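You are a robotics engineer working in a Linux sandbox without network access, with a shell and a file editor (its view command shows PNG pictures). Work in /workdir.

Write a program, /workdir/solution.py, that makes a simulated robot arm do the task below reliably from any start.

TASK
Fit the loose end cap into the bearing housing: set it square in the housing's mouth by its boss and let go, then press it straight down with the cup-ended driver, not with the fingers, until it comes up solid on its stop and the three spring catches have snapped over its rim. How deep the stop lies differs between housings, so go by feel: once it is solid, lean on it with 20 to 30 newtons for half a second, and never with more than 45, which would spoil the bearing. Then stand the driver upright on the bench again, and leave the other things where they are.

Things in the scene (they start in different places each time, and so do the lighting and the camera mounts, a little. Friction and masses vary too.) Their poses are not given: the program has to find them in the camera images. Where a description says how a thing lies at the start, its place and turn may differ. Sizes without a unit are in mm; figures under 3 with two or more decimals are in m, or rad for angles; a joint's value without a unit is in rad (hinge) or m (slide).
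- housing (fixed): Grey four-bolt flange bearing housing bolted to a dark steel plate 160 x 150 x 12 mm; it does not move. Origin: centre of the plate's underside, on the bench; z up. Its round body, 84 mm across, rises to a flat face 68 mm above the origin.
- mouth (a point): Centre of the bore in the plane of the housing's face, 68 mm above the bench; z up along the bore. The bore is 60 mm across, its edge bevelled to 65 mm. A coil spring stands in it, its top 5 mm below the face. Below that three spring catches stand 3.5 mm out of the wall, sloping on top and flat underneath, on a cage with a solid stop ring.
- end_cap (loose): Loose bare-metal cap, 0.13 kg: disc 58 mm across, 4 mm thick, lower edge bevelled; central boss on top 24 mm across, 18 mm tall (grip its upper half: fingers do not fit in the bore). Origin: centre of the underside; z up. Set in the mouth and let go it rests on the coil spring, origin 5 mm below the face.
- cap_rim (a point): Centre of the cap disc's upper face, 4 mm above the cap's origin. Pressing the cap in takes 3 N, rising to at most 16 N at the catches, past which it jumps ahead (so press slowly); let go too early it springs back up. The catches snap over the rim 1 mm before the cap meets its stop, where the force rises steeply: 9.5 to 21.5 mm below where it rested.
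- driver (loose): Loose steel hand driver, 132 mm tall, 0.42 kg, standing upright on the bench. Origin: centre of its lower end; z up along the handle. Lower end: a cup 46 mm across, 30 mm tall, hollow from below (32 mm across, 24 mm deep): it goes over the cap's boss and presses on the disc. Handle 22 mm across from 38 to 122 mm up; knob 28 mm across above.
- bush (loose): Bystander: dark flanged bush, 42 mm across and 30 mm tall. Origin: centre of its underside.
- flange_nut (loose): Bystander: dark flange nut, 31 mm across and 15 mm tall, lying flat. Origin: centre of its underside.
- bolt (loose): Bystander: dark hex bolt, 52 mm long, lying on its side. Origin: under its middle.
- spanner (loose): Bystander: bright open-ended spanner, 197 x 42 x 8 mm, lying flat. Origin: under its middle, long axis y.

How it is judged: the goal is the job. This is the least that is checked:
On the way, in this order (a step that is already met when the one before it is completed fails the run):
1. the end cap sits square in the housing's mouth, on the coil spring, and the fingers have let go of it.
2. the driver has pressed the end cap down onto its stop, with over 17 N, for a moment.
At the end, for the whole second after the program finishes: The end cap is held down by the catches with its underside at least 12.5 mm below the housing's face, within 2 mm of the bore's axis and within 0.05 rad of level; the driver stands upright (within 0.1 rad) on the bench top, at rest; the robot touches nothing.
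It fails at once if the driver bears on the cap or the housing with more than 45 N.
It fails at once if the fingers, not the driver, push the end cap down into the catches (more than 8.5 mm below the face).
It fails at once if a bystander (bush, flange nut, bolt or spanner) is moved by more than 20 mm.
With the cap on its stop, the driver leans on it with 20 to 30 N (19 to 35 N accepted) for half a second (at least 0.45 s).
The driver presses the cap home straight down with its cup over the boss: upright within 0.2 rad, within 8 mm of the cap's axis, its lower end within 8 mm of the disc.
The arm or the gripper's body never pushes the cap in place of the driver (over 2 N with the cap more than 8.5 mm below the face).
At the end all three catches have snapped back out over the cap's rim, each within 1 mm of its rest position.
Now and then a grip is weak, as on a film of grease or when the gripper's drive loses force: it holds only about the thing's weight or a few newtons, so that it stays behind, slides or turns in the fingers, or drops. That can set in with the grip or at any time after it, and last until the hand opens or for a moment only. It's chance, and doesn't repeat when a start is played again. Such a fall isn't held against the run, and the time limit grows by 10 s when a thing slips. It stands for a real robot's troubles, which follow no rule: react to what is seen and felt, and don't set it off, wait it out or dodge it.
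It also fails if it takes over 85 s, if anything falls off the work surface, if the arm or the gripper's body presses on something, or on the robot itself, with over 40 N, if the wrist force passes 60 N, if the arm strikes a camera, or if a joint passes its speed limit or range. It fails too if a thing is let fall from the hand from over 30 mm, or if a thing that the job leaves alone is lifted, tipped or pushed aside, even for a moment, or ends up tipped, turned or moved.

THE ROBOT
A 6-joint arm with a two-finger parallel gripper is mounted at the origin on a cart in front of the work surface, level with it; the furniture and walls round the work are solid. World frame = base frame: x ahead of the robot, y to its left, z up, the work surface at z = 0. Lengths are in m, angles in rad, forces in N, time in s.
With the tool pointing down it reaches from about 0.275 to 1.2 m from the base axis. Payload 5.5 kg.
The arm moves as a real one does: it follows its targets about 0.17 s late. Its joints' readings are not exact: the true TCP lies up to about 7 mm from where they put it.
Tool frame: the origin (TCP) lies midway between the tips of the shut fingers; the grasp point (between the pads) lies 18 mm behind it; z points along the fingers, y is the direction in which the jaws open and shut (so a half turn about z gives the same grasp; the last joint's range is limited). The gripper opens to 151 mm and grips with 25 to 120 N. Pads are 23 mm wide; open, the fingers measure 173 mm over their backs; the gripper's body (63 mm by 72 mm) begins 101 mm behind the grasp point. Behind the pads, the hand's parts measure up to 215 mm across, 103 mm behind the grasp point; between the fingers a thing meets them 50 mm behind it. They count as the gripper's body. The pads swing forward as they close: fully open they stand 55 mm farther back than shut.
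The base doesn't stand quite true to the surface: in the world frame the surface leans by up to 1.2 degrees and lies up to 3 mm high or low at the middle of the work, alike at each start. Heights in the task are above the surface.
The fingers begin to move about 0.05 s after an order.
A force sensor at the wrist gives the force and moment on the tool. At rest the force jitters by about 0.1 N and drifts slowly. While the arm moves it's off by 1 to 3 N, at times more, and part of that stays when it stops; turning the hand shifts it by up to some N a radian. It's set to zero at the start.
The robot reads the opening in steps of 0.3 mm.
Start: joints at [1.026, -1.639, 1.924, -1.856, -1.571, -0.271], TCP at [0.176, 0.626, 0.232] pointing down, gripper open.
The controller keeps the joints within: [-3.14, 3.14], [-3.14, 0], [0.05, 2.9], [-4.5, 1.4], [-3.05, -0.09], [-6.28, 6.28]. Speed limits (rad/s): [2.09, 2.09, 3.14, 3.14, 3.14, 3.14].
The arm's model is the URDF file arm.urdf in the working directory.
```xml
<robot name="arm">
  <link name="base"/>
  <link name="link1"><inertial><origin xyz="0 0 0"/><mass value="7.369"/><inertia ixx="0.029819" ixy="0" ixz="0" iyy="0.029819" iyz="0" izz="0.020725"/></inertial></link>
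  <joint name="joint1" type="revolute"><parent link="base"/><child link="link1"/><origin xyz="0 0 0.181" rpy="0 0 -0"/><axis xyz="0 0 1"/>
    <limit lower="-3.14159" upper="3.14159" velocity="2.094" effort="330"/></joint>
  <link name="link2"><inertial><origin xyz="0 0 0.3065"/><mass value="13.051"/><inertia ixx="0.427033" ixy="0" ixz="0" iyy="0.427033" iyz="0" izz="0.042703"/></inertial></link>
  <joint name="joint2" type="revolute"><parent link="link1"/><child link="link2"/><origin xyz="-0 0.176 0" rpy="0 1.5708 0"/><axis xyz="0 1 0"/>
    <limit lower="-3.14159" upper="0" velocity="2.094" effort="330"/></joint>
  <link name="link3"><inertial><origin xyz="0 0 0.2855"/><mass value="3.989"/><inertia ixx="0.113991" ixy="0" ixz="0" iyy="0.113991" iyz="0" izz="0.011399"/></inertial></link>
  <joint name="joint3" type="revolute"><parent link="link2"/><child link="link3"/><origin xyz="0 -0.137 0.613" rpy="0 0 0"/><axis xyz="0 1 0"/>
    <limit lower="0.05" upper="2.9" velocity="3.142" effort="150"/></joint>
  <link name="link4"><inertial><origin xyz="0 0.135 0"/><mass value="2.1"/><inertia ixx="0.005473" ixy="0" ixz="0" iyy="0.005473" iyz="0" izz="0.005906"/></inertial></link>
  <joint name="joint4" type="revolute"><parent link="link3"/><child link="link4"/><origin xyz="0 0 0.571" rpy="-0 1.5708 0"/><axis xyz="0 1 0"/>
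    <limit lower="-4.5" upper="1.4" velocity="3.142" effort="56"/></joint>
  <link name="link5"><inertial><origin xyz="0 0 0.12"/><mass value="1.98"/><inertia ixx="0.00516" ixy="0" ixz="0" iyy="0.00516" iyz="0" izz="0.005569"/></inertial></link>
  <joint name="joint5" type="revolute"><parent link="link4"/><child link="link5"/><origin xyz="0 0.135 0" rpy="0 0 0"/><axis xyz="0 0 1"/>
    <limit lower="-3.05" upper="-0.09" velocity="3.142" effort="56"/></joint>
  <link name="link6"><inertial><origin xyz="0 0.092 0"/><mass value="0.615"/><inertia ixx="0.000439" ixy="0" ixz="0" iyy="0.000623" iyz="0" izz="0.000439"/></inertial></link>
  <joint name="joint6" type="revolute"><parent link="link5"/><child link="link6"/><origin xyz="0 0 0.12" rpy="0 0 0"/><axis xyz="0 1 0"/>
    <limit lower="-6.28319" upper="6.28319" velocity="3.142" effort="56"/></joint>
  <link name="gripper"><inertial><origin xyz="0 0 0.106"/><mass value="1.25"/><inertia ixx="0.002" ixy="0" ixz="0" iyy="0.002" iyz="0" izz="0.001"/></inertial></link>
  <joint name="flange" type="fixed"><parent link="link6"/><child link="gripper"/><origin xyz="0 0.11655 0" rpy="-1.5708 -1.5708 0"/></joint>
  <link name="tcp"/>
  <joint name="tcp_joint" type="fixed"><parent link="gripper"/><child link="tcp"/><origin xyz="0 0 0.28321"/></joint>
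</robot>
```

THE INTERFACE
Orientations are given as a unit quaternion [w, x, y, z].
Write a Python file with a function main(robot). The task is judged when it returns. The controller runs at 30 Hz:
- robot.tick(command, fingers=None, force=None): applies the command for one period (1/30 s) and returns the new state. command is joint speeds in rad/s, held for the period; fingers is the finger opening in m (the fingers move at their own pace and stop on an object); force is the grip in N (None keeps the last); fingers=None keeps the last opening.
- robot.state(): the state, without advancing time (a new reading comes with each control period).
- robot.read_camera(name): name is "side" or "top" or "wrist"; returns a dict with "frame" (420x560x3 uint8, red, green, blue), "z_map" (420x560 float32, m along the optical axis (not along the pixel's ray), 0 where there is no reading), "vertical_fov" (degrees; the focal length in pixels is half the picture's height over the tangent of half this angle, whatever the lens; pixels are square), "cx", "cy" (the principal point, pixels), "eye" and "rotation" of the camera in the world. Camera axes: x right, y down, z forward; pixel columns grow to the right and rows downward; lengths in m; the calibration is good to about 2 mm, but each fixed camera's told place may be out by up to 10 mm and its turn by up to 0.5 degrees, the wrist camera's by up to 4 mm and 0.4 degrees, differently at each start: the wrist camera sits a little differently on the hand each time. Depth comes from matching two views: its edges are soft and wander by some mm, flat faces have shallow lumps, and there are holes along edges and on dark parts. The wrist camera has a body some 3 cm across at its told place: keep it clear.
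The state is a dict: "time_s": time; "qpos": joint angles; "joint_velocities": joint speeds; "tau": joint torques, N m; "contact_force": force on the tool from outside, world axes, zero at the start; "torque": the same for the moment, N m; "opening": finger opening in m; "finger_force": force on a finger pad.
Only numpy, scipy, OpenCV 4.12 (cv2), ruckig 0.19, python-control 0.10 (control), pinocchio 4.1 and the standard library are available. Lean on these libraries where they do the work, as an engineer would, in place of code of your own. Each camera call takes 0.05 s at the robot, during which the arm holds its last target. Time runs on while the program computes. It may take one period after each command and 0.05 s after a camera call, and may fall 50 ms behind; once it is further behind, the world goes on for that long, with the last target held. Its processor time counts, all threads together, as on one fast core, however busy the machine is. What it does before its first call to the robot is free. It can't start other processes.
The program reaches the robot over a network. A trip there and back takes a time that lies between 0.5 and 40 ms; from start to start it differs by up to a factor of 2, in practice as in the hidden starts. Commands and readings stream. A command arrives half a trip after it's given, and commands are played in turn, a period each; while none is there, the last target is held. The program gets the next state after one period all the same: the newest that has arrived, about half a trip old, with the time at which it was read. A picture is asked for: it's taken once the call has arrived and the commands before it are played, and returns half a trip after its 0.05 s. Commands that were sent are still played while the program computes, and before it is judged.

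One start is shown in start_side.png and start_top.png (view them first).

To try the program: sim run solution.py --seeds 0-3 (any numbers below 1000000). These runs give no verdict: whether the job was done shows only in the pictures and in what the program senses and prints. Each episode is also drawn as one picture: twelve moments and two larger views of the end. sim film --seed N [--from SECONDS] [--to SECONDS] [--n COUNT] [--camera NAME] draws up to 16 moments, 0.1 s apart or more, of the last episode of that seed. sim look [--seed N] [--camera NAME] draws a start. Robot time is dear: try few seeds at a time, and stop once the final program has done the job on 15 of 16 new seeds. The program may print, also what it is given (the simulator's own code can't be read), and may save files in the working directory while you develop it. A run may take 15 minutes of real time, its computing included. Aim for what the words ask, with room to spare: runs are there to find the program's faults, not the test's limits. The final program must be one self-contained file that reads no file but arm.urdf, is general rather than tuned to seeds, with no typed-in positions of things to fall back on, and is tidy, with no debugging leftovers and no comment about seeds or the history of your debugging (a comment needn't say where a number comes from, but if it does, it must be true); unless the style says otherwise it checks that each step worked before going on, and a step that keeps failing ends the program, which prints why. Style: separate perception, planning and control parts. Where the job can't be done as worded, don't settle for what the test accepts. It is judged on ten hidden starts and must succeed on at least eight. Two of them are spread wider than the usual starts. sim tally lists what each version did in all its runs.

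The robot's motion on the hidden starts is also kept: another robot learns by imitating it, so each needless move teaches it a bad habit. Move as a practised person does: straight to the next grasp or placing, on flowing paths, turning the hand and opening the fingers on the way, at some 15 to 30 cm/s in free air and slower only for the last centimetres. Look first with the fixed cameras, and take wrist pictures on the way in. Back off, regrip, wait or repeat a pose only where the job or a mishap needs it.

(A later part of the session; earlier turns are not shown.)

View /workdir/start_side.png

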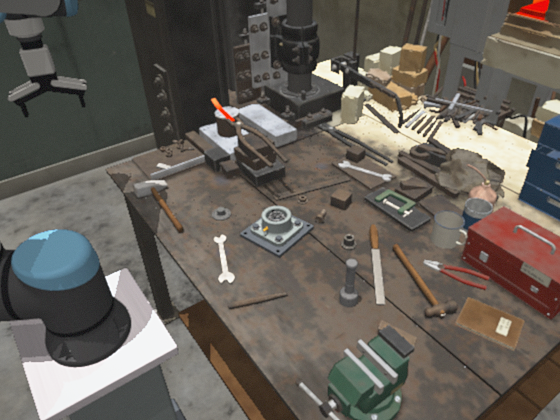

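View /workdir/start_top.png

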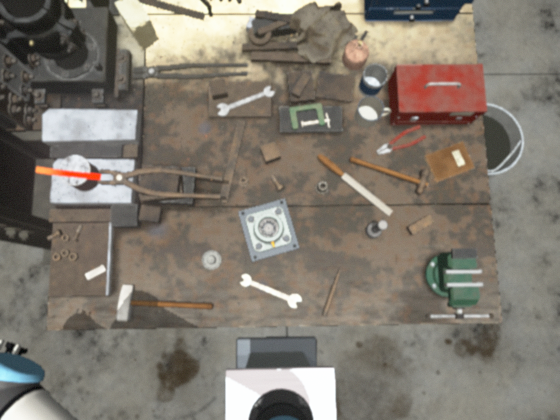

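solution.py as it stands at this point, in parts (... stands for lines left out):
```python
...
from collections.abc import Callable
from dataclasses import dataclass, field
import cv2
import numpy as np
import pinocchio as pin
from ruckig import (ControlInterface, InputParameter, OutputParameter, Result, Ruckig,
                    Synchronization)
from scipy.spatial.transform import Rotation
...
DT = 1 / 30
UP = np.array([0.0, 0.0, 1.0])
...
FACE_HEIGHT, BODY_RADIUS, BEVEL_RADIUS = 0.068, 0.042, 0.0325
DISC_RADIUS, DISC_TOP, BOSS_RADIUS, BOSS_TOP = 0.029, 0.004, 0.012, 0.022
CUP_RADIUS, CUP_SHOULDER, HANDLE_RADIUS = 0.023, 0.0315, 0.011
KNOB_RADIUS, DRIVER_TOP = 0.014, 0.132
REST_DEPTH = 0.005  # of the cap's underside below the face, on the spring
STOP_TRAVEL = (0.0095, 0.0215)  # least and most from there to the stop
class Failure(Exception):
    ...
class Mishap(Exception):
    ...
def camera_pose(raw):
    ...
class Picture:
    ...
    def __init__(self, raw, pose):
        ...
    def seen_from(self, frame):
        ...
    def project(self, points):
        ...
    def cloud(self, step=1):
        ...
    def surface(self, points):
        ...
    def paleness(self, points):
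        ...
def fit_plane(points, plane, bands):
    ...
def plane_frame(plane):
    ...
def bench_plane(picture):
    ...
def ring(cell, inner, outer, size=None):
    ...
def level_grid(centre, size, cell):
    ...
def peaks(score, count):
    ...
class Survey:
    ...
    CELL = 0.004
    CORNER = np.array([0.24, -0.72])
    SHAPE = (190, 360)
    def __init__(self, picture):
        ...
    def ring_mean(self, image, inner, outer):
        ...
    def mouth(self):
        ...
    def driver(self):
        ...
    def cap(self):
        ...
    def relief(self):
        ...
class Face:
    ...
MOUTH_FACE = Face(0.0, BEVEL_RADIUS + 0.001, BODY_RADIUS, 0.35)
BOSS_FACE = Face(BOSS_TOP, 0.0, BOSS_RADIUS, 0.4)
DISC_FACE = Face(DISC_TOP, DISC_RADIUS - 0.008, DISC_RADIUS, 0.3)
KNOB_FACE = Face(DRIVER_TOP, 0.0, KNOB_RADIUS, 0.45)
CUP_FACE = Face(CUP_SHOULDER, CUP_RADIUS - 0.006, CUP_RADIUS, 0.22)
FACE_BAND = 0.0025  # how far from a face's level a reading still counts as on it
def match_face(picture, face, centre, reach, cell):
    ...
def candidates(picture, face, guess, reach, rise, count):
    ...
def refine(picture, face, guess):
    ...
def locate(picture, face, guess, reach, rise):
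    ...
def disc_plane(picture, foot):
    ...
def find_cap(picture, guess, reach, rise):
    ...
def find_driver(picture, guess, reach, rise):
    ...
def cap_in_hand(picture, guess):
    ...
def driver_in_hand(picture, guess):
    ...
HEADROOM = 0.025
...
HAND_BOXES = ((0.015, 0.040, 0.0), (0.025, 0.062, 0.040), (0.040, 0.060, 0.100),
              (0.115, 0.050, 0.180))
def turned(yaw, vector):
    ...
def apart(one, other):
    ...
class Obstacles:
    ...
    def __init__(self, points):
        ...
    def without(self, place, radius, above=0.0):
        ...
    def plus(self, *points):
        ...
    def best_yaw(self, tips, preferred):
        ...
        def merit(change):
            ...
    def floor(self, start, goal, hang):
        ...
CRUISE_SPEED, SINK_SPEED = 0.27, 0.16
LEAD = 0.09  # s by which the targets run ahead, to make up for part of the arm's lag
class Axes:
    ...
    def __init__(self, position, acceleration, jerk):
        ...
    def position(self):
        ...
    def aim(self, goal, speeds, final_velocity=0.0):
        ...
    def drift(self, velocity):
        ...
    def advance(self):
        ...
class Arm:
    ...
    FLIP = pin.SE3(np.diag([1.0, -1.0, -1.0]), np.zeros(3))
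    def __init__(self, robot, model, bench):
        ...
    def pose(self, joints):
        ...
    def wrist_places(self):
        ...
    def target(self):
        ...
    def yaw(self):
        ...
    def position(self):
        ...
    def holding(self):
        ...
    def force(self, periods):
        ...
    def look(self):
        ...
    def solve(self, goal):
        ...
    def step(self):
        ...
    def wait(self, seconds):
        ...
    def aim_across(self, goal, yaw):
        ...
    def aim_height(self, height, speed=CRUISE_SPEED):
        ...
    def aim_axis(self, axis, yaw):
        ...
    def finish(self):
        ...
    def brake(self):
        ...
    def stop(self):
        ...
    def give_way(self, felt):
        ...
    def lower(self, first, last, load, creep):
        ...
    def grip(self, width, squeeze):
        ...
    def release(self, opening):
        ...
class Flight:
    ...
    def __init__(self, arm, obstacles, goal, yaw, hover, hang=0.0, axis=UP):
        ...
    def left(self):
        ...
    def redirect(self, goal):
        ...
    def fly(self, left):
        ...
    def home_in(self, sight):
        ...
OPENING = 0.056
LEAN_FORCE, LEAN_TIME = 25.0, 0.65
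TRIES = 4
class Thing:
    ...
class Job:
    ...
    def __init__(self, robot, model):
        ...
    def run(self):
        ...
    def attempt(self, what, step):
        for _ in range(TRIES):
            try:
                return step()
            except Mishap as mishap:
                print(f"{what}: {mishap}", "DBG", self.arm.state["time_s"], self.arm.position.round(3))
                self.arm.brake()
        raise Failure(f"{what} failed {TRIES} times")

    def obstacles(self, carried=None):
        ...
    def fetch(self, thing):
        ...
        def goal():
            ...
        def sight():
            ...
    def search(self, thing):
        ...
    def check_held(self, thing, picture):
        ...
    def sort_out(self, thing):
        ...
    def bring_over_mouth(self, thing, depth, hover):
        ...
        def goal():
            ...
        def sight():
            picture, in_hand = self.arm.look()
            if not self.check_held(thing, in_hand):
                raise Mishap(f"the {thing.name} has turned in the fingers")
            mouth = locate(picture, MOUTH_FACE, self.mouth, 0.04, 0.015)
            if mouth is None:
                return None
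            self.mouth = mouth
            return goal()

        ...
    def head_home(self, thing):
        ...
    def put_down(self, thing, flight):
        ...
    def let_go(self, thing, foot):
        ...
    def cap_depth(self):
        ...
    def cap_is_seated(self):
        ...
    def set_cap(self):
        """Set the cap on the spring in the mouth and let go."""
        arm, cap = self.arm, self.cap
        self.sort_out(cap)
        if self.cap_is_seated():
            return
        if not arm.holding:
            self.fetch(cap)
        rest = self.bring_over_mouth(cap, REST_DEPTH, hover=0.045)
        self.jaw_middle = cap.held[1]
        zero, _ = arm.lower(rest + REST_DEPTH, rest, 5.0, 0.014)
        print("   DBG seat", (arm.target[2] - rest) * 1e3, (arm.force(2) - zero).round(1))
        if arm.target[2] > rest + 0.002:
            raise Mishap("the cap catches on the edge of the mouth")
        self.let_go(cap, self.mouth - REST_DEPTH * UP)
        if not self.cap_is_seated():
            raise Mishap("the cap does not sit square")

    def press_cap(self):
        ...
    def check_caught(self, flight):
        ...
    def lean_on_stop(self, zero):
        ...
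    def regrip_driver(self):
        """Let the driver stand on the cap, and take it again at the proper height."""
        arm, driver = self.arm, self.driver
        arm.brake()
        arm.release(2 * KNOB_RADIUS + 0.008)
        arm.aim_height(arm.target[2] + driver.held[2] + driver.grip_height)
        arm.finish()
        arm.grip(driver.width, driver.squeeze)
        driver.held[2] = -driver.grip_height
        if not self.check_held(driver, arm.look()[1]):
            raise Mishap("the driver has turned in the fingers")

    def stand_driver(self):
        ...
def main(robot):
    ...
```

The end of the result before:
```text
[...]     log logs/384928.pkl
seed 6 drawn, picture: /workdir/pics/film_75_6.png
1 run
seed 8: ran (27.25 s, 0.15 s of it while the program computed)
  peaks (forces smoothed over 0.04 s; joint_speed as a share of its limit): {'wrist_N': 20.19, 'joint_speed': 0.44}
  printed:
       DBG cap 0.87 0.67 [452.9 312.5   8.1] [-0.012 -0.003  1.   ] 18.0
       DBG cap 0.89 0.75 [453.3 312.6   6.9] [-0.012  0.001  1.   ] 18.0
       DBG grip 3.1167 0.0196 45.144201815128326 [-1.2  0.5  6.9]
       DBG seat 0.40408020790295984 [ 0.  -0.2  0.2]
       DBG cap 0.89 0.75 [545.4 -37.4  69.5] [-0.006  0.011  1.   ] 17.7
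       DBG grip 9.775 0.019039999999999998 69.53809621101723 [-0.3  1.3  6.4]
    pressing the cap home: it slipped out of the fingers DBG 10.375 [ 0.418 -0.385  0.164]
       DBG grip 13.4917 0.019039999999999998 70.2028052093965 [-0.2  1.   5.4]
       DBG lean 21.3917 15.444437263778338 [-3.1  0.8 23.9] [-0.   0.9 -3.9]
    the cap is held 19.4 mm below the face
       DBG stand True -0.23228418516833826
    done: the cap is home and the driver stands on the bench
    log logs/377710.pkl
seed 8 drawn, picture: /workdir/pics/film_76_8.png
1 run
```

```bash
cd /workdir; python3 - <<'E'
import pickle,cv2,numpy as np
t,p=pickle.load(open('logs/378922.pkl','rb'))
cv2.imwrite('a.png',np.vstack([np.hstack([x[2]['frame'] for x in p[-4:-2]]),np.hstack([x[2]['frame'] for x in p[-2:]])])[...,::-1])
E
```

View /workdir/a.png

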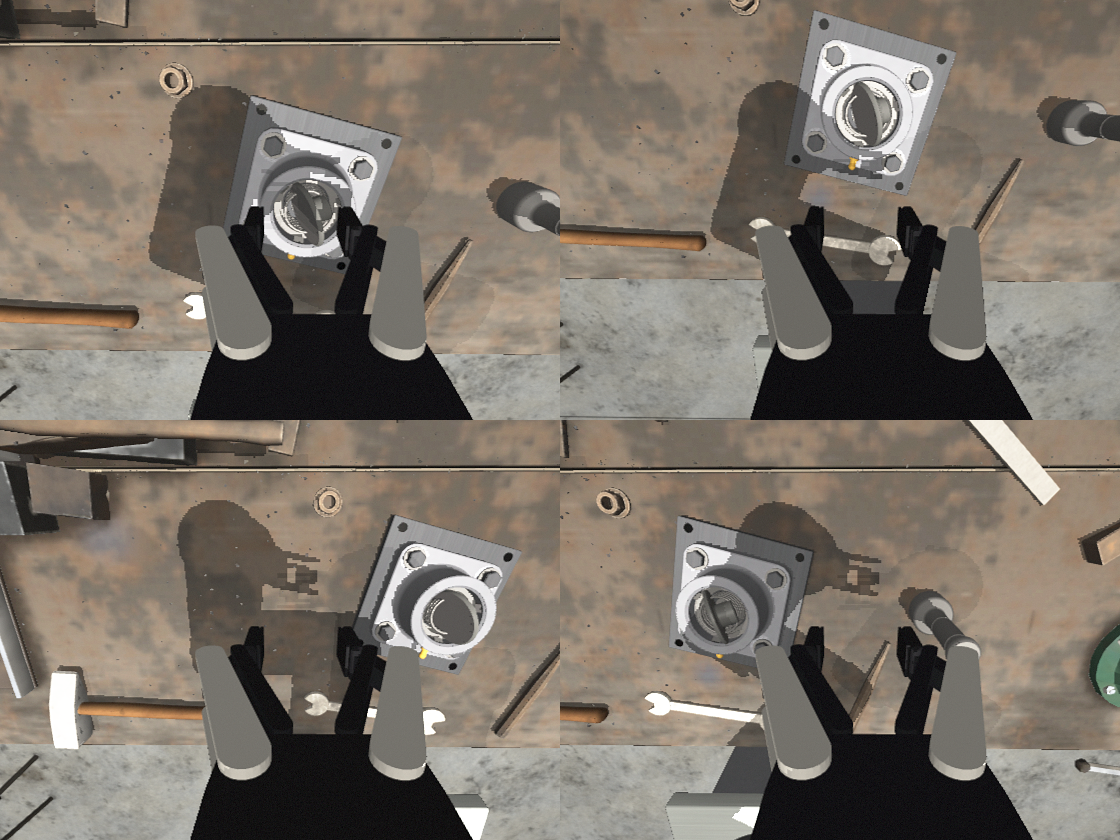

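```bash
cd /workdir; sed -i 's/^TRIES = 4/TRIES = 5/; s/the {thing.name} has turned in the fingers/the {thing.name} does not hang square in the fingers/; s/the driver has turned in the fingers/the driver does not hang square in the fingers/' solution.py
cat > inj2.py <<'E'

def flaky(f):
    n=[0]
    def g(*a):
        n[0]+=1
        return None if n[0]<=2 else f(*a)
    return g
cap_in_hand=flaky(cap_in_hand);driver_in_hand=flaky(driver_in_hand)
E
inj(){ (cat solution.py rec.py inj.py; echo "INJ=$2") > dev$1.py; sim run dev$1.py --seeds $1-$1 > out$1.txt; }
inj 6 "(1,1.49,1.75,0.028)" & inj 5 "(1,1.28,1.5,0.028)" & (cat solution.py rec.py inj2.py > dev8.py; sim run dev8.py --seeds 8-8 > out8.txt) & wait; for i in 5 6 8; do grep -vE "DBG (0\.0|cap 0.[0-4]|held cap)" out$i.txt; done
```

```text
seed 5: ran (25.46 s, 0.18 s of it while the program computed)
  peaks (forces smoothed over 0.04 s; joint_speed as a share of its limit): {'wrist_N': 20.42, 'joint_speed': 0.31}
  printed:
       DBG cap 0.88 0.71 [514.3 208.8   0.9] [-0.012  0.     1.   ] 17.6
       DBG cap 0.88 0.72 [5.143e+02 2.074e+02 1.000e-01] [-0.011  0.01   1.   ] 17.8
       DBG grip 3.5583 0.020159999999999997 45.23744009435177 [-0.6 -0.4  6.6]
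    setting the cap in the mouth: it slipped out of the fingers DBG 4.8833 [0.501 0.034 0.12 ]
       DBG cap 0.80 0.65 [508.7  96.2   4.2] [0.049 0.197 0.979] 17.2
       DBG cap 0.55 0.32 [551.5  21.3  13.5] [0.328 0.229 0.916] 13.0
       DBG cap 0.51 0.26 [528.7 -61.8  14.5] [ 0.276 -0.287  0.918] 12.6
       DBG cap 0.58 0.70 [607.7 113.2  -8. ] [-0.002  0.011  1.   ] 13.6
       DBG cap 0.78 0.66 [508.9  96.    4.3] [0.043 0.192 0.98 ] 17.2
       DBG cap 0.52 0.25 [521.7  83.  -10.8] [ 0.107 -0.106  0.989] 7.8
       DBG cap 0.84 0.80 [508.4 100.8   4.9] [0.04  0.2   0.979] 17.5
       DBG grip 8.1583 0.020159999999999997 45.01585476100445 [0.8 0.9 3.8]
       DBG seat 0.25048012046044454 [-0.  -0.2 -0. ]
       DBG cap 0.87 0.70 [497.7  -7.8  64. ] [-0.005  0.023  1.   ] 17.8
       DBG grip 14.1 0.019039999999999998 69.25565882322644 [-1.1  0.1  8. ]
       DBG lean 20.1333 9.297027240815714 [-3.   1.7 23.9] [ 0.4 -0.1 -3.5]
    the cap is held 14.1 mm below the face
       DBG stand True 0.319582165972207
    done: the cap is home and the driver stands on the bench
    log logs/378922.pkl
    WEAK 4.8 4.8
seed 5 drawn, picture: /workdir/pics/film_81_5.png
1 run
seed 6: ran (11.07 s, 0.54 s of it while the program computed)
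  peaks (forces smoothed over 0.04 s; joint_speed as a share of its limit): {'wrist_N': 9.82, 'joint_speed': 0.29}
  printed:
       DBG cap 0.83 0.68 [407.3 266.4   4.7] [ 0.002 -0.004  1.   ] 18.0
       DBG cap 0.86 0.69 [407.5 265.6   4.3] [-0.01  -0.007  1.   ] 18.0
       DBG grip 3.25 0.019319999999999997 44.93098586797714 [-1.1 -0.5  8. ]
    setting the cap in the mouth: it slipped out of the fingers DBG 4.8417 [0.485 0.026 0.12 ]
       DBG cap 0.56 0.28 [549.4  31.2  16.4] [0.289 0.232 0.929] 13.6
       DBG cap 0.52 0.32 [536.  -54.9  16.2] [ 0.269 -0.308  0.913] 12.2
       DBG cap 0.51 0.23 [461.5  44.3  16.4] [-0.226  0.356  0.907] 12.8
       DBG cap 0.50 0.33 [441.2  66.7  -6.5] [0.004 0.009 1.   ] 11.6
       DBG cap 0.52 0.28 [422.3 -57.1  -5.7] [0.004 0.031 1.   ] 12.1
       DBG cap 0.62 0.27 [463.8  44.8  16.9] [-0.181  0.364  0.914] 12.6
       DBG cap 0.53 0.31 [550.   32.2  16.1] [0.324 0.269 0.907] 12.2
       DBG cap 0.50 0.19 [422.9 -57.2  -5.4] [-0.053 -0.017  0.998] 10.7
       DBG cap 0.51 0.30 [534.9 -55.8  15.7] [ 0.234 -0.325  0.916] 12.9
    giving up: the cap is not to be found the right way up
    log logs/384928.pkl
seed 6 drawn, picture: /workdir/pics/film_79_6.png
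1 run
seed 8: ran (37.38 s, 0.07 s of it while the program computed)
  peaks (forces smoothed over 0.04 s; joint_speed as a share of its limit): {'wrist_N': 20.38, 'joint_speed': 0.38}
  printed:
       DBG cap 0.89 0.70 [452.5 312.2   8. ] [-0.01   0.008  1.   ] 18.0
       DBG cap 0.90 0.70 [453.7 312.9   6.7] [-0.011  0.001  1.   ] 17.8
       DBG grip 3.125 0.0196 45.175079852342606 [-0.9  0.7  6.6]
    setting the cap in the mouth: the cap does not hang square in the fingers DBG 4.625 [0.513 0.073 0.12 ]
       DBG stand True -0.10936138212354687
       DBG cap 0.86 0.75 [455.2 313.1   6.4] [-0.007  0.005  1.   ] 17.7
       DBG cap 0.85 0.76 [455.4 312.9   6.5] [-0.008  0.007  1.   ] 17.9
       DBG cap 0.86 0.73 [455.  313.1   6.4] [-0.014  0.005  1.   ] 17.8
       DBG grip 9.675 0.0196 45.20992800593376 [-1.   0.8  6.7]
       DBG seat 0.4512318883996419 [-0.2  0.2  0.1]
       DBG cap 0.87 0.72 [545.4 -37.5  69.5] [-0.003  0.009  1.   ] 17.7
       DBG grip 16.3333 0.019039999999999998 69.50121317402238 [0.3 1.6 6.4]
    pressing the cap home: the driver does not hang square in the fingers DBG 18.0 [ 0.505 -0.145  0.199]
       DBG stand True -0.36158737351775494
       DBG grip 23.675 0.019039999999999998 69.99888806637927 [-0.5  1.2  6.1]
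       DBG lean 31.4583 15.008168777785949 [-3.1  0.7 24.1] [-0.   1.  -3.8]
    the cap is held 19.1 mm below the face
       DBG stand True -0.26728261281974697
    done: the cap is home and the driver stands on the bench
    log logs/377710.pkl
    WEAK 17.4 17.5
seed 8 drawn, picture: /workdir/pics/film_80_8.png
1 run
```

```bash
cd /workdir; python3 - <<'E'
import pickle,cv2,numpy as np
t,p=pickle.load(open('logs/384928.pkl','rb'))
cv2.imwrite('a.png',np.vstack([np.hstack([x[2]['frame'] for x in p[-4:-2]]),np.hstack([x[2]['frame'] for x in p[-2:]])])[...,::-1])
E
```

View /workdir/a.png

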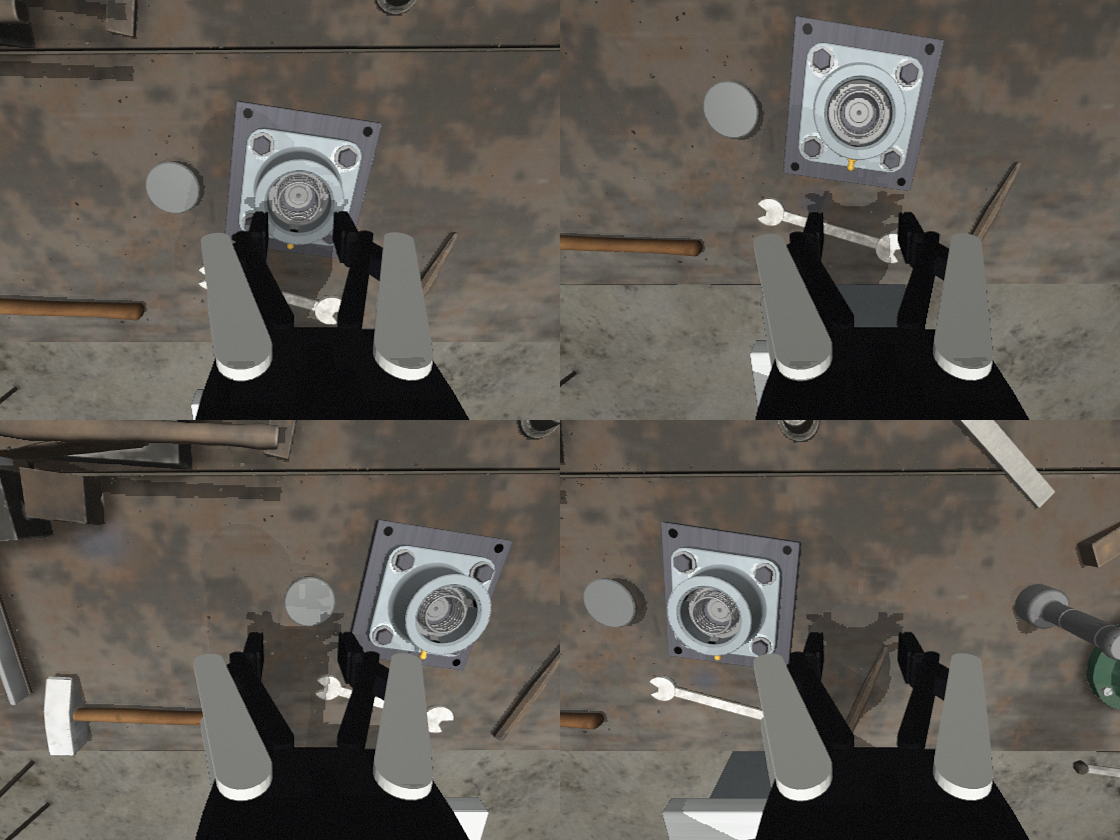

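```bash
cd /workdir; cp solution.py dbg_version.py; python3 - <<'E'
s=open('solution.py').read()
s=s.replace(''', "DBG", self.arm.state["time_s"], self.arm.position.round(3))''',')')
s='\n'.join(l for l in s.split('\n') if 'DBG' not in l)
s=s.replace("        zero, _ = arm.lower(rest + REST_DEPTH","        arm.lower(rest + REST_DEPTH")
open('solution.py','w').write(s)
E
awk 'length>100{print FILENAME": "FNR": "length}' solution.py; sed -n '205,2000p' solution.py
```

```text
solution.py: 270: 102
solution.py: 490: 108
solution.py: 551: 101
solution.py: 708: 105
solution.py: 746: 111
solution.py: 774: 102
@dataclass(frozen=True)
class Face:
    """A flat round face of a thing, beyond whose outer edge the surface falls away."""
    height: float  # above the point by which the thing is placed
    inner: float
    outer: float
    least: float  # the least match that counts as a sighting


MOUTH_FACE = Face(0.0, BEVEL_RADIUS + 0.001, BODY_RADIUS, 0.35)
BOSS_FACE = Face(BOSS_TOP, 0.0, BOSS_RADIUS, 0.4)
DISC_FACE = Face(DISC_TOP, DISC_RADIUS - 0.008, DISC_RADIUS, 0.3)
KNOB_FACE = Face(DRIVER_TOP, 0.0, KNOB_RADIUS, 0.45)
CUP_FACE = Face(CUP_SHOULDER, CUP_RADIUS - 0.006, CUP_RADIUS, 0.22)
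FACE_BAND = 0.0025  # how far from a face's level a reading still counts as on it


def match_face(picture, face, centre, reach, cell):
    """How well the face fits at each place within `reach` of `centre`, at that level.

    Returns the matches (1 for a perfect one; hidden parts count for nothing) and the places.
    """
    size = face.outer + (face.outer - face.inner if face.inner else 0.006)
    pattern = (ring(cell, face.inner, face.outer, size) - ring(cell, face.outer, size)) / 2
    rim = len(pattern) // 2
    grid = level_grid(centre - FACE_BAND / 2 * UP, reach + rim * cell, cell)
    above = picture.surface(grid)[..., 2] - centre[2]
    evidence = (np.abs(above) <= FACE_BAND).astype(np.float32) - (above < -FACE_BAND)
    match = cv2.matchTemplate(evidence, pattern, cv2.TM_CCORR)
    return match, grid[rim:-rim, rim:-rim] + FACE_BAND / 2 * UP


def candidates(picture, face, guess, reach, rise, count):
    """The likeliest places of the thing, within `reach` across and `rise` up or down of a guess."""
    best, where = -1.0, 0.0
    for lift in np.linspace(-rise, rise, 2 * int(np.ceil(rise / 0.003)) + 1):
        match, places = match_face(picture, face, guess + (face.height + lift) * UP, reach, 0.002)
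        where = np.where((match > best)[..., None], places, where)
        best = np.maximum(match, best)
    return [where[cell] - face.height * UP for cell in peaks(best, count)]


def refine(picture, face, guess):
    """The thing's exact place, given one within a few mm, and how well the face matches there."""
    centre = guess + face.height * UP
    on_face = ring(0.001, face.inner + 0.001, face.outer - 0.002, face.outer) > 0
    for _ in range(2):
        levels = picture.surface(level_grid(centre, face.outer, 0.001))[on_face, 2]
        levels = levels[np.abs(levels - centre[2]) < 2 * FACE_BAND]
        if len(levels) < 20:
            return guess, 0.0
        level = np.append(centre[:2], np.median(levels))
        match, places = match_face(picture, face, level, 0.005, 0.001)
        weight = np.maximum(match - match.max() + 0.04, 0)
        centre = np.tensordot(weight, places, 2) / weight.sum()
    return centre - face.height * UP, match.max()


def locate(picture, face, guess, reach, rise):
    """Place of the thing with that face near a guess, or None if it is not seen there."""
    place, match = refine(picture, face, *candidates(picture, face, guess, reach, rise, 1))
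    return place if match >= face.least else None


def disc_plane(picture, foot):
    """The cap's disc round a foot: its normal, its height there, and the share of it that is seen."""
    disc = foot + DISC_TOP * UP
    points = picture.surface(level_grid(disc, DISC_RADIUS, 0.002)).reshape(-1, 3) - disc
    radius = np.hypot(points[:, 0], points[:, 1])
    points = points[(radius > 0.016) & (radius < 0.026) & (np.abs(points[:, 2]) < 0.014)]
    if len(points) < 40:
        return UP, disc[2], 0.0
    slopes = level_grid(np.zeros(3), 0.5, 0.05).reshape(-1, 3)
    offsets = points[:, 2] - slopes @ points.T
    slopes[:, 2] = np.median(offsets, axis=1)
    votes = np.sum(np.abs(offsets - slopes[:, 2:]) < 0.001, axis=1)
    plane = fit_plane(points, slopes[votes.argmax()], (0.0015, 0.001))
    whole = np.pi * (0.026 ** 2 - 0.016 ** 2) / 0.002 ** 2
    return plane_frame(plane).rotation[:, 2], disc[2] + plane[2], votes.max() / whole


def find_cap(picture, guess, reach, rise):
    """Foot and axis of the cap, which may lie tilted: a boss with a flat disc under it.

    Returns None if it is not seen.
    """
    least = BOSS_FACE.least + 0.8 * reach  # a wider search meets more look-alikes
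    best, found = 0.0, None
    for place in candidates(picture, BOSS_FACE, guess, reach, rise, 1 + int(reach / 0.025)):
        place, match = refine(picture, BOSS_FACE, place)
        axis, level, share = disc_plane(picture, place)
        boss = place + BOSS_TOP * UP
        stands_out = (boss[2] - level) * axis[2]
        fits = abs(stands_out - (BOSS_TOP - DISC_TOP)) < 0.0015 and share > 0.3
        if fits and match >= least * axis[2] ** 4 and match + share > best:
            best, found = match + share, (boss - BOSS_TOP * axis, axis)
    return found


def find_driver(picture, guess, reach, rise):
    """Foot and axis of the standing driver, or None if it is not seen."""
    foot = locate(picture, KNOB_FACE, guess, reach, rise)
    return None if foot is None else (foot, UP)


def cap_in_hand(picture, guess):
    """The cap's foot in the hand's frame, or None unless it hangs square."""
    foot = locate(picture, DISC_FACE, guess, 0.012, 0.006)
    if foot is None:
        return None
    axis, _, share = disc_plane(picture, foot)
    return foot if share < 0.15 or axis[2] > np.cos(0.12) else None


def driver_in_hand(picture, guess):
    """The driver's foot in the hand's frame, or None unless it hangs straight."""
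    foot = locate(picture, CUP_FACE, guess, 0.014, 0.012)
    return foot if foot is not None and abs(foot[0]) < 0.008 else None


# ------------------------------------------------------------------ planning

HEADROOM = 0.025

# Boxes round the half-open hand: half length, half width and height above the fingertips.
HAND_BOXES = ((0.015, 0.040, 0.0), (0.025, 0.062, 0.040), (0.040, 0.060, 0.100),
              (0.115, 0.050, 0.180))


def turned(yaw, vector):
    return pin.rpy.rpyToMatrix(0.0, 0.0, yaw) @ vector


def apart(one, other):
    """Distance across the bench."""
    return np.linalg.norm(one[..., :2] - other[:2], axis=-1)


class Obstacles:
    """What stands on the bench, for choosing the hand's turn and its height on the way."""

    def __init__(self, points):
        self.points = points

    def without(self, place, radius, above=0.0):
        keep = (apart(self.points, place) > radius) | (self.points[:, 2] < above)
        return Obstacles(self.points[keep])

    def plus(self, *points):
        return Obstacles(np.vstack([self.points, *points]))

    def best_yaw(self, tips, preferred):
        """The turn nearest the preferred one that leaves the hand room with its tips there."""
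        gaps = apart(self.points, tips)
        near = self.points[(gaps > 0.02) & (gaps < 0.18)] - tips

        def merit(change):
            x, y, z = turned(-preferred - change, near.T)
            room = 0.02
            for length, width, floor in HAND_BOXES:
                outside = np.maximum(np.abs(x) - length, np.abs(y) - width)
                room = outside[z > floor].min(initial=room)
            return room - 0.008 * abs(change)

        return preferred + max(np.radians(np.arange(-90, 91, 10)), key=merit)

    def floor(self, start, goal, hang):
        """Distances along the straight way, and the lowest safe fingertip height at each.

        `hang` is how far a held thing reaches below the fingertips.
        """
        length = apart(start, goal)
        way = np.linspace(start[:2], goal[:2], int(length / 0.02) + 2)
        near = np.all((self.points[:, :2] > way.min(axis=0) - 0.14)
                      & (self.points[:, :2] < way.max(axis=0) + 0.14), axis=1)
        points = self.points[near]
        gaps = np.linalg.norm(way[:, None] - points[:, :2], axis=2)
        lowest = np.select([gaps < 0.06, gaps < 0.095, gaps < 0.135], [hang, -0.04, -0.19], -1.0)
        floor = (points[:, 2] + lowest).max(axis=1, initial=hang + 0.015) + HEADROOM
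        return np.linspace(0, length, len(way)), floor


# ------------------------------------------------------------------- control

CRUISE_SPEED, SINK_SPEED = 0.27, 0.16
LEAD = 0.09  # s by which the targets run ahead, to make up for part of the arm's lag


class Axes:
    """A jerk-limited set point for a few axes; its goal may change at any time."""

    def __init__(self, position, acceleration, jerk):
        count = len(position)
        self.generator = Ruckig(count, DT)
        self.given, self.next = InputParameter(count), OutputParameter(count)
        self.given.current_position = list(position)
        self.given.max_acceleration, self.given.max_jerk = acceleration, jerk
        self.given.synchronization = Synchronization.Phase
        self.aim(position, [1.0] * count)

    @property
    def position(self):
        return np.array(self.given.current_position)

    def aim(self, goal, speeds, final_velocity=0.0):
        self.given.control_interface = ControlInterface.Position
        self.given.target_position, self.given.max_velocity = list(goal), list(speeds)
        self.given.target_velocity = [final_velocity] * len(goal)
        self.done = False

    def drift(self, velocity):
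        self.given.control_interface = ControlInterface.Velocity
        self.given.target_velocity = list(velocity)
        self.done = False

    def advance(self):
        """Go on by one period and return the position to command."""
        self.done = self.generator.update(self.given, self.next) != Result.Working
        self.next.pass_to_input(self.given)
        return self.position + LEAD * np.array(self.given.current_velocity)


class Arm:
    """Moves the hand, pointing down at the bench, and reports what it feels.

    The hand's frame has its origin at the TCP, x towards the wrist camera and z up.
    """

    FLIP = pin.SE3(np.diag([1.0, -1.0, -1.0]), np.zeros(3))

    def __init__(self, robot, model, bench):
        self.robot, self.model, self.bench = robot, model, bench
        self.data, self.tcp = model.createData(), model.getFrameId("tcp")
        self.state = robot.state()
        self.joints = np.array(self.state["qpos"])
        start = self.pose(self.joints)
        self.mount = start.inverse() * bench.inverse() * camera_pose(robot.read_camera("wrist"))
        roll, pitch, yaw = pin.rpy.matrixToRpy(start.rotation)
        self.across = Axes([*start.translation[:2], yaw], [0.8, 0.8, 4.0], [5.0, 5.0, 25.0])
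        self.upward = Axes(start.translation[2:], [0.9], [7.0])
        self.tilt = Axes([roll, pitch], [2.0, 2.0], [10.0, 10.0])
        self.fingers, self.squeeze = None, None
        self.gripped_opening = None
        self.forces = [np.zeros(3)]

    def pose(self, joints):
        pin.framesForwardKinematics(self.model, self.data, joints)
        return self.bench.inverse() * self.data.oMf[self.tcp] * self.FLIP

    def wrist_places(self):
        """Where the wrist's joints are."""
        self.pose(self.joints)
        return [self.bench.actInv(self.data.oMi[joint].translation) for joint in (4, 5, 6)]

    @property
    def target(self):
        return np.append(self.across.position[:2], self.upward.position)

    @property
    def yaw(self):
        return self.across.position[2]

    @property
    def position(self):
        return self.pose(np.array(self.state["qpos"])).translation

    @property
    def holding(self):
        return self.gripped_opening is not None

    def force(self, periods):
        return np.mean(self.forces[-periods:], axis=0)

    def look(self):
        """A wrist picture, in the bench's frame and in the hand's."""
        raw = self.robot.read_camera("wrist")
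        return Picture(raw, self.bench.inverse() * camera_pose(raw)), Picture(raw, self.mount)

    def solve(self, goal):
        """The joint angles, near the present ones, that put the hand at a pose."""
        joints = self.joints.copy()
        for _ in range(2):
            error = pin.log6(self.FLIP * self.pose(joints).inverse() * goal * self.FLIP).vector
            jacobian = pin.computeFrameJacobian(self.model, self.data, joints, self.tcp)
            joints += np.linalg.solve(jacobian, error)
        if np.any(joints < self.model.lowerPositionLimit) or np.any(joints > self.model.upperPositionLimit):
            raise Failure("the hand's goal is out of reach")
        return joints

    def step(self):
        """Run one control period, watching that a held thing is still between the fingers."""
        x, y, yaw = self.across.advance()
        turn = pin.rpy.rpyToMatrix(*self.tilt.advance(), yaw)
        goal = pin.SE3(turn, np.array([x, y, *self.upward.advance()]))
        speeds = (self.solve(goal) - self.joints) / DT
        speeds /= max(1.0, np.max(np.abs(speeds) / (0.8 * self.model.velocityLimit)))
        self.joints += speeds * DT
        self.state = self.robot.tick(speeds, self.fingers, self.squeeze)
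        self.forces = self.forces[-30:] + [self.bench.rotation.T @ self.state["contact_force"]]
        if self.holding and self.state["opening"] < self.gripped_opening - 0.007:
            self.gripped_opening = None
            raise Mishap("it slipped out of the fingers")

    def wait(self, seconds):
        for _ in range(round(seconds / DT)):
            self.step()

    def aim_across(self, goal, yaw):
        way = np.abs(goal[:2] - self.target[:2]) + 1e-9
        speed = CRUISE_SPEED * way.max() / np.linalg.norm(way)
        self.across.aim([goal[0], goal[1], yaw], [speed, speed, 1.2])

    def aim_height(self, height, speed=CRUISE_SPEED):
        self.upward.aim([height], [speed])

    def aim_axis(self, axis, yaw):
        """Tilt the hand so that, at that yaw, it points down along the axis."""
        x, y, z = turned(-yaw, axis)
        self.tilt.aim([-np.arcsin(y), np.arctan2(x, z)], [0.6, 0.6])

    def finish(self):
        """Run the movements to their ends, unless the hand meets something from above."""
        zero = self.force(10)
        while not (self.across.done and self.upward.done and self.tilt.done):
            self.step()
            if self.force(1)[2] - zero[2] > 12:
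                self.aim_height(self.position[2] + 0.01)
                self.wait(0.3)
                raise Mishap("the hand met something on its way down")

    def brake(self):
        self.across.drift(np.zeros(3))
        self.upward.drift([0.0])

    def stop(self):
        self.brake()
        while not (self.across.done and self.upward.done):
            self.step()

    def give_way(self, felt):
        """Yield to a sideways force."""
        size = max(np.linalg.norm(felt[:2]), 1e-6)
        speed = np.clip(0.0004 * (size - 2.0), 0.0, 0.004)
        self.across.drift([*(felt[:2] / size * speed), 0.0])

    def lower(self, first, last, load, creep):
        """Sink, slowing to `creep` at the height `first`, until `load` is felt or `last` is reached.
< truncated lines 354-389 >
...  """Open the fingers, and go on as soon as they are well clear."""
        self.gripped_opening, self.fingers = None, opening
        for _ in range(45):
            if self.state["opening"] > 0.75 * opening:
                return
            self.step()
        raise Failure("the fingers do not open")


class Flight:
    """One flowing move: up clear of things, across, and sloping down to `hover` over the goal."""

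    def __init__(self, arm, obstacles, goal, yaw, hover, hang=0.0, axis=UP):
        self.arm, self.yaw, self.hover = arm, yaw, hover
        self.along, floor = obstacles.floor(arm.target, goal, hang)
        self.floor = np.maximum(floor, goal[2] + hover)
        arm.aim_height(max(self.floor.max(), arm.target[2]))
        while arm.target[2] < np.max(floor - 0.8 * self.along) - 0.7 * HEADROOM:
            arm.step()
        arm.aim_axis(axis, yaw)
        self.redirect(goal)

    @property
    def left(self):
        return apart(self.arm.target, self.goal)

    def redirect(self, goal):
        self.goal = goal
        self.arm.aim_across(goal, self.yaw)

    def fly(self, left):
        """Go on until only that much of the way is left."""
        while self.left > left:
            ahead = self.along >= self.along[-1] - self.left - 0.03
            height = self.floor[ahead].max()
            drop = self.arm.target[2] - height
            glide = np.clip(CRUISE_SPEED * drop / self.left, 0.03, SINK_SPEED)
            self.arm.aim_height(height, glide if drop > 0 else CRUISE_SPEED)
            self.arm.step()

    def home_in(self, sight):
        """Fly in and start to sink, steering by `sight`, which gives the goal as seen or None."""
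        for left in (0.10, 0.03, 0.0005):
            self.fly(left)
            goal = sight()
            if goal is not None:
                break
        else:
            raise Mishap("the wrist camera does not find the goal")
        self.redirect(goal)
        self.fly(0.015)
        while self.arm.target[2] > self.goal[2] + self.hover - 0.006 or self.left > 0.006:
            self.arm.aim_height(self.goal[2] + self.hover / 3, SINK_SPEED)
            self.arm.step()
        goal = sight()
        if goal is not None:
            self.redirect(goal)


# ---------------------------------------------------------------------- task

OPENING = 0.056
LEAN_FORCE, LEAN_TIME = 25.0, 0.65
TRIES = 5


@dataclass
class Thing:
    """A loose thing: how it is seen and gripped, and what is known of where it is."""
    name: str
    find: Callable  # in a picture of the bench
    find_held: Callable  # in a picture in the hand's frame
    top: float
    width: float  # where it is gripped
    grip_height: float  # of the TCP above its foot
    squeeze: float
    foot: np.ndarray
    axis: np.ndarray = field(default_factory=UP.copy)
    home: tuple = None  # foot and hand's yaw where it was first picked up
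    held: np.ndarray = None  # its foot in the hand's frame
    lost: bool = False


class Job:
    """The steps of the task, each checked, and what is done after a mishap."""

    def __init__(self, robot, model):
        top, side = (Picture(raw, camera_pose(raw))
                     for raw in (robot.read_camera("top"), robot.read_camera("side")))
        slope = (bench_plane(top) + bench_plane(side)) / 2 * [1, 1, 0]
        self.arm = Arm(robot, model, plane_frame(slope))
        survey = Survey(top)
        self.mouth = survey.mouth()
        self.cap = Thing("cap", find_cap, cap_in_hand, BOSS_TOP, 2 * BOSS_RADIUS,
                         grip_height=0.012, squeeze=45.0, foot=survey.cap())
        self.driver = Thing("driver", find_driver, driver_in_hand, DRIVER_TOP, 2 * HANDLE_RADIUS,
                            grip_height=0.075, squeeze=70.0, foot=survey.driver())
        self.scenery = Obstacles(survey.relief())
        for place in self.arm.wrist_places():
            self.scenery = self.scenery.without(place, 0.2, above=self.arm.target[2] - 0.03)
        self.scenery = self.scenery.without(self.cap.foot, 0.035).without(self.driver.foot, 0.04)
        outward = np.arctan2(self.mouth[1], self.mouth[0])
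        self.yaw = self.scenery.without(self.mouth, 0.055).best_yaw(self.mouth, outward)
        self.flight_home = None
        self.jaw_middle = 0.0  # the y at which the wrist camera sees gripped things

    def run(self):
        self.attempt("setting the cap in the mouth", self.set_cap)
        self.attempt("pressing the cap home", self.press_cap)
        self.attempt("standing the driver on the bench", self.stand_driver)

    def attempt(self, what, step):
        for _ in range(TRIES):
            try:
                return step()
            except Mishap as mishap:
                print(f"{what}: {mishap}")
                self.arm.brake()
        raise Failure(f"{what} failed {TRIES} times")

    def obstacles(self, carried=None):
        tops = [thing.foot + thing.top * UP for thing in (self.cap, self.driver) if thing is not carried]
        return self.scenery.plus(self.mouth, *tops)

    # Handling either thing.

    def fetch(self, thing):
        """Fly to the thing and grip it from above."""
        arm = self.arm
        arm.fingers = OPENING
        yaw = self.obstacles(thing).best_yaw(thing.foot + thing.grip_height * UP, self.yaw)
        axis = thing.axis if thing.axis[2] < np.cos(0.08) else UP

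        def goal():
            return thing.foot + thing.grip_height * axis - turned(yaw, [0.0, self.jaw_middle, 0.0])

        def sight():
            seen = thing.find(arm.look()[0], thing.foot, 0.04, 0.015)
            if seen is None:
                return None
            thing.foot, thing.axis = seen
            return goal()

        hover = thing.top - thing.grip_height + 0.05
        flight = Flight(arm, self.obstacles(), goal(), yaw, hover, axis=axis)
        thing.lost = True
        flight.home_in(sight)
        arm.aim_height(flight.goal[2], SINK_SPEED)
        arm.finish()
        thing.home = thing.home or (thing.foot, yaw)
        arm.grip(thing.width, thing.squeeze)
        thing.held = np.array([0.0, self.jaw_middle, -thing.grip_height])

    def search(self, thing):
        """Find a thing that got away, looking from wider and wider round the hand."""
        arm = self.arm
        arm.stop()
        start, yaw = arm.target, arm.yaw
        arm.release(OPENING)
        for back, aside, above in ((0.0, 0.0, 0.05), (0.08, 0.0, 0.12), (0.0, 0.15, 0.12), (0.0, -0.15, 0.12)):
            view = start + turned(yaw, [-back, aside, 0.0])
            view[2] = max(start[2], thing.top + above)
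            Flight(arm, self.obstacles(), view, yaw, 0.0).fly(0.01)
            arm.finish()
            middle = np.append(view[:2], self.mouth[2] - FACE_HEIGHT / 2)
            seen = thing.find(arm.look()[0], middle, 0.2, FACE_HEIGHT / 2 + 0.012)
            if seen is not None:
                thing.foot, thing.axis = seen
                thing.lost = False
                return
        raise Failure(f"the {thing.name} is not to be found the right way up")

    def check_held(self, thing, picture):
        """Measure where the thing hangs in the hand; False if it hangs askew."""
        held = thing.find_held(picture, thing.held)
        if held is not None:
            thing.held = held
        return held is not None

    def sort_out(self, thing):
        """After a mishap, get back to holding the thing square or to knowing where it lies."""
        if self.arm.holding and not self.check_held(thing, self.arm.look()[1]):
            self.put_down(thing, self.head_home(thing))
        if thing.lost and not self.arm.holding:
            self.search(thing)

    def bring_over_mouth(self, thing, depth, hover):
        """Fly in over the mouth; returns the TCP height that puts the foot `depth` below the face."""
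        def goal():
            return self.mouth - depth * UP - turned(self.yaw, thing.held)

        def sight():
            picture, in_hand = self.arm.look()
            if not self.check_held(thing, in_hand):
                raise Mishap(f"the {thing.name} does not hang square in the fingers")
            mouth = locate(picture, MOUTH_FACE, self.mouth, 0.04, 0.015)
            if mouth is None:
                return None
            self.mouth = mouth
            return goal()

        flight = Flight(self.arm, self.obstacles(thing), goal(), self.yaw, hover, -thing.held[2])
        flight.home_in(sight)
        return flight.goal[2]

    def head_home(self, thing):
        """Start carrying the thing back to where it stood."""
        foot, yaw = thing.home
        return Flight(self.arm, self.obstacles(thing), foot - turned(yaw, thing.held), yaw,
                      0.035, -thing.held[2])

    def put_down(self, thing, flight):
        """End the flight home by setting the thing on the bench by feel and letting go."""
        foot, yaw = thing.home
        flight.fly(0.10)
        doubt = 0.001 if self.check_held(thing, self.arm.look()[1]) else 0.012
        flight.redirect(foot - turned(yaw, thing.held))
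        flight.fly(0.015)
        height = flight.goal[2]
        _, touched = self.arm.lower(height + doubt + 0.001, height - doubt - 0.008, 2.5, 0.007)
        if not touched:
            raise Mishap(f"the {thing.name} does not meet the bench")
        self.let_go(thing, foot)

    def let_go(self, thing, foot):
        """Release the thing, start upward, and see from above it where it has come to stand."""
        arm = self.arm
        arm.brake()
        arm.release(OPENING)
        thing.foot = foot
        arm.aim_height(foot[2] + thing.top + 0.04)
        while arm.target[2] < foot[2] + thing.top + 0.02:
            arm.step()
        picture = arm.look()[0]
        seen = thing.find(picture, foot, 0.02, 0.009)
        if seen is None:
            raise Mishap(f"the {thing.name} is not where it was let go")
        thing.foot, thing.axis = seen
        thing.lost = False

    # The steps.

    def cap_depth(self):
        return self.mouth[2] - self.cap.foot[2]

    def cap_is_seated(self):
        return (not self.arm.holding and apart(self.cap.foot, self.mouth) < 0.004
                and self.cap_depth() > REST_DEPTH - 0.002 and self.cap.axis[2] > np.cos(0.08))

    def set_cap(self):
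        """Set the cap on the spring in the mouth and let go."""
        arm, cap = self.arm, self.cap
        self.sort_out(cap)
        if self.cap_is_seated():
            return
        if not arm.holding:
            self.fetch(cap)
        rest = self.bring_over_mouth(cap, REST_DEPTH, hover=0.045)
        self.jaw_middle = cap.held[1]
        arm.lower(rest + REST_DEPTH, rest, 5.0, 0.014)
        if arm.target[2] > rest + 0.002:
            raise Mishap("the cap catches on the edge of the mouth")
        self.let_go(cap, self.mouth - REST_DEPTH * UP)
        if not self.cap_is_seated():
            raise Mishap("the cap does not sit square")

    def press_cap(self):
        """Press the cap onto its stop and see, on the way back, that the catches hold it."""
        arm, driver = self.arm, self.driver
        self.sort_out(driver)
        if not arm.holding:
            self.fetch(driver)
        touch = self.bring_over_mouth(driver, REST_DEPTH - DISC_TOP, hover=0.05)
        zero, blocked = arm.lower(touch + 0.001, touch + 0.001, 8.0, 0.007)
        if blocked:
            raise Mishap("the cup does not go over the boss")
        self.lean_on_stop(zero)
        self.flight_home = self.head_home(driver)
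        self.check_caught(self.flight_home)

    def check_caught(self, flight):
        """Look at the boss as the driver leaves it, to see that the cap has stayed down."""
        middle = self.mouth - (REST_DEPTH + STOP_TRAVEL[1] / 2) * UP
        for _ in range(3):
            flight.fly(max(flight.left - 0.07, 0.015))
            foot = locate(self.arm.look()[0], BOSS_FACE, middle, 0.008, 0.015)
            if foot is not None:
                self.cap.foot = foot
                if self.cap_depth() < REST_DEPTH + STOP_TRAVEL[0] / 2:
                    raise Mishap("the cap has sprung back")
                print(f"the cap is held {self.cap_depth() * 1000:.1f} mm below the face")
                return
        print("the cap is hidden from the camera; only feel says that it is home")

    def lean_on_stop(self, zero):
        """Press, ever slower as the force nears the leaning force, until that has been held."""
        arm, driver = self.arm, self.driver
        disc = self.mouth[2] - REST_DEPTH + DISC_TOP
        gripped_at, leant, regrips = min(driver.held[2], -driver.grip_height), 0.0, 0
        for period in range(1, round(20 / DT)):
            felt = arm.force(2) - zero
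            travel = disc - arm.position[2] - driver.held[2]
            leant = leant + DT if abs(felt[2] - LEAN_FORCE) < 3.0 else 0.0
            if travel > STOP_TRAVEL[1] + 0.008:
                break
            if leant >= LEAN_TIME:
                arm.brake()
                if travel < STOP_TRAVEL[0] - 0.003:
                    raise Mishap("the driver jams short of the stop")
                return
            arm.give_way(felt)
            arm.upward.drift([np.clip(0.00025 * (felt[2] - LEAN_FORCE), -0.0055, 0.01)])
            arm.step()
            if period % 24 == 0 and not leant:
                self.check_held(driver, arm.look()[1])
                if driver.held[2] > gripped_at + 0.003 and regrips < TRIES:
                    print("the driver slides in the fingers: gripping it anew")
                    self.regrip_driver()
                    gripped_at, regrips = driver.held[2], regrips + 1
        raise Mishap("the cap does not come up solid")

    def regrip_driver(self):
        """Let the driver stand on the cap, and take it again at the proper height."""
        arm, driver = self.arm, self.driver
        arm.brake()
        arm.release(2 * KNOB_RADIUS + 0.008)
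        arm.aim_height(arm.target[2] + driver.held[2] + driver.grip_height)
        arm.finish()
        arm.grip(driver.width, driver.squeeze)
        driver.held[2] = -driver.grip_height
        if not self.check_held(driver, arm.look()[1]):
            raise Mishap("the driver does not hang square in the fingers")

    def stand_driver(self):
        """Stand the driver where it stood at first, and come to rest above it."""
        arm, driver = self.arm, self.driver
        flight, self.flight_home = self.flight_home, None
        if not arm.holding:
            self.search(driver)
            if abs(driver.foot[2] - driver.home[0][2]) > 0.006:
                self.fetch(driver)
        if arm.holding:
            self.put_down(driver, flight or self.head_home(driver))
        arm.finish()


def main(robot):
    model = pin.buildModelFromUrdf("arm.urdf")
    try:
        Job(robot, model).run()
    except Failure as failure:
        print(f"giving up: {failure}")
    else:
        print("done: the cap is home and the driver stands on the bench")
```

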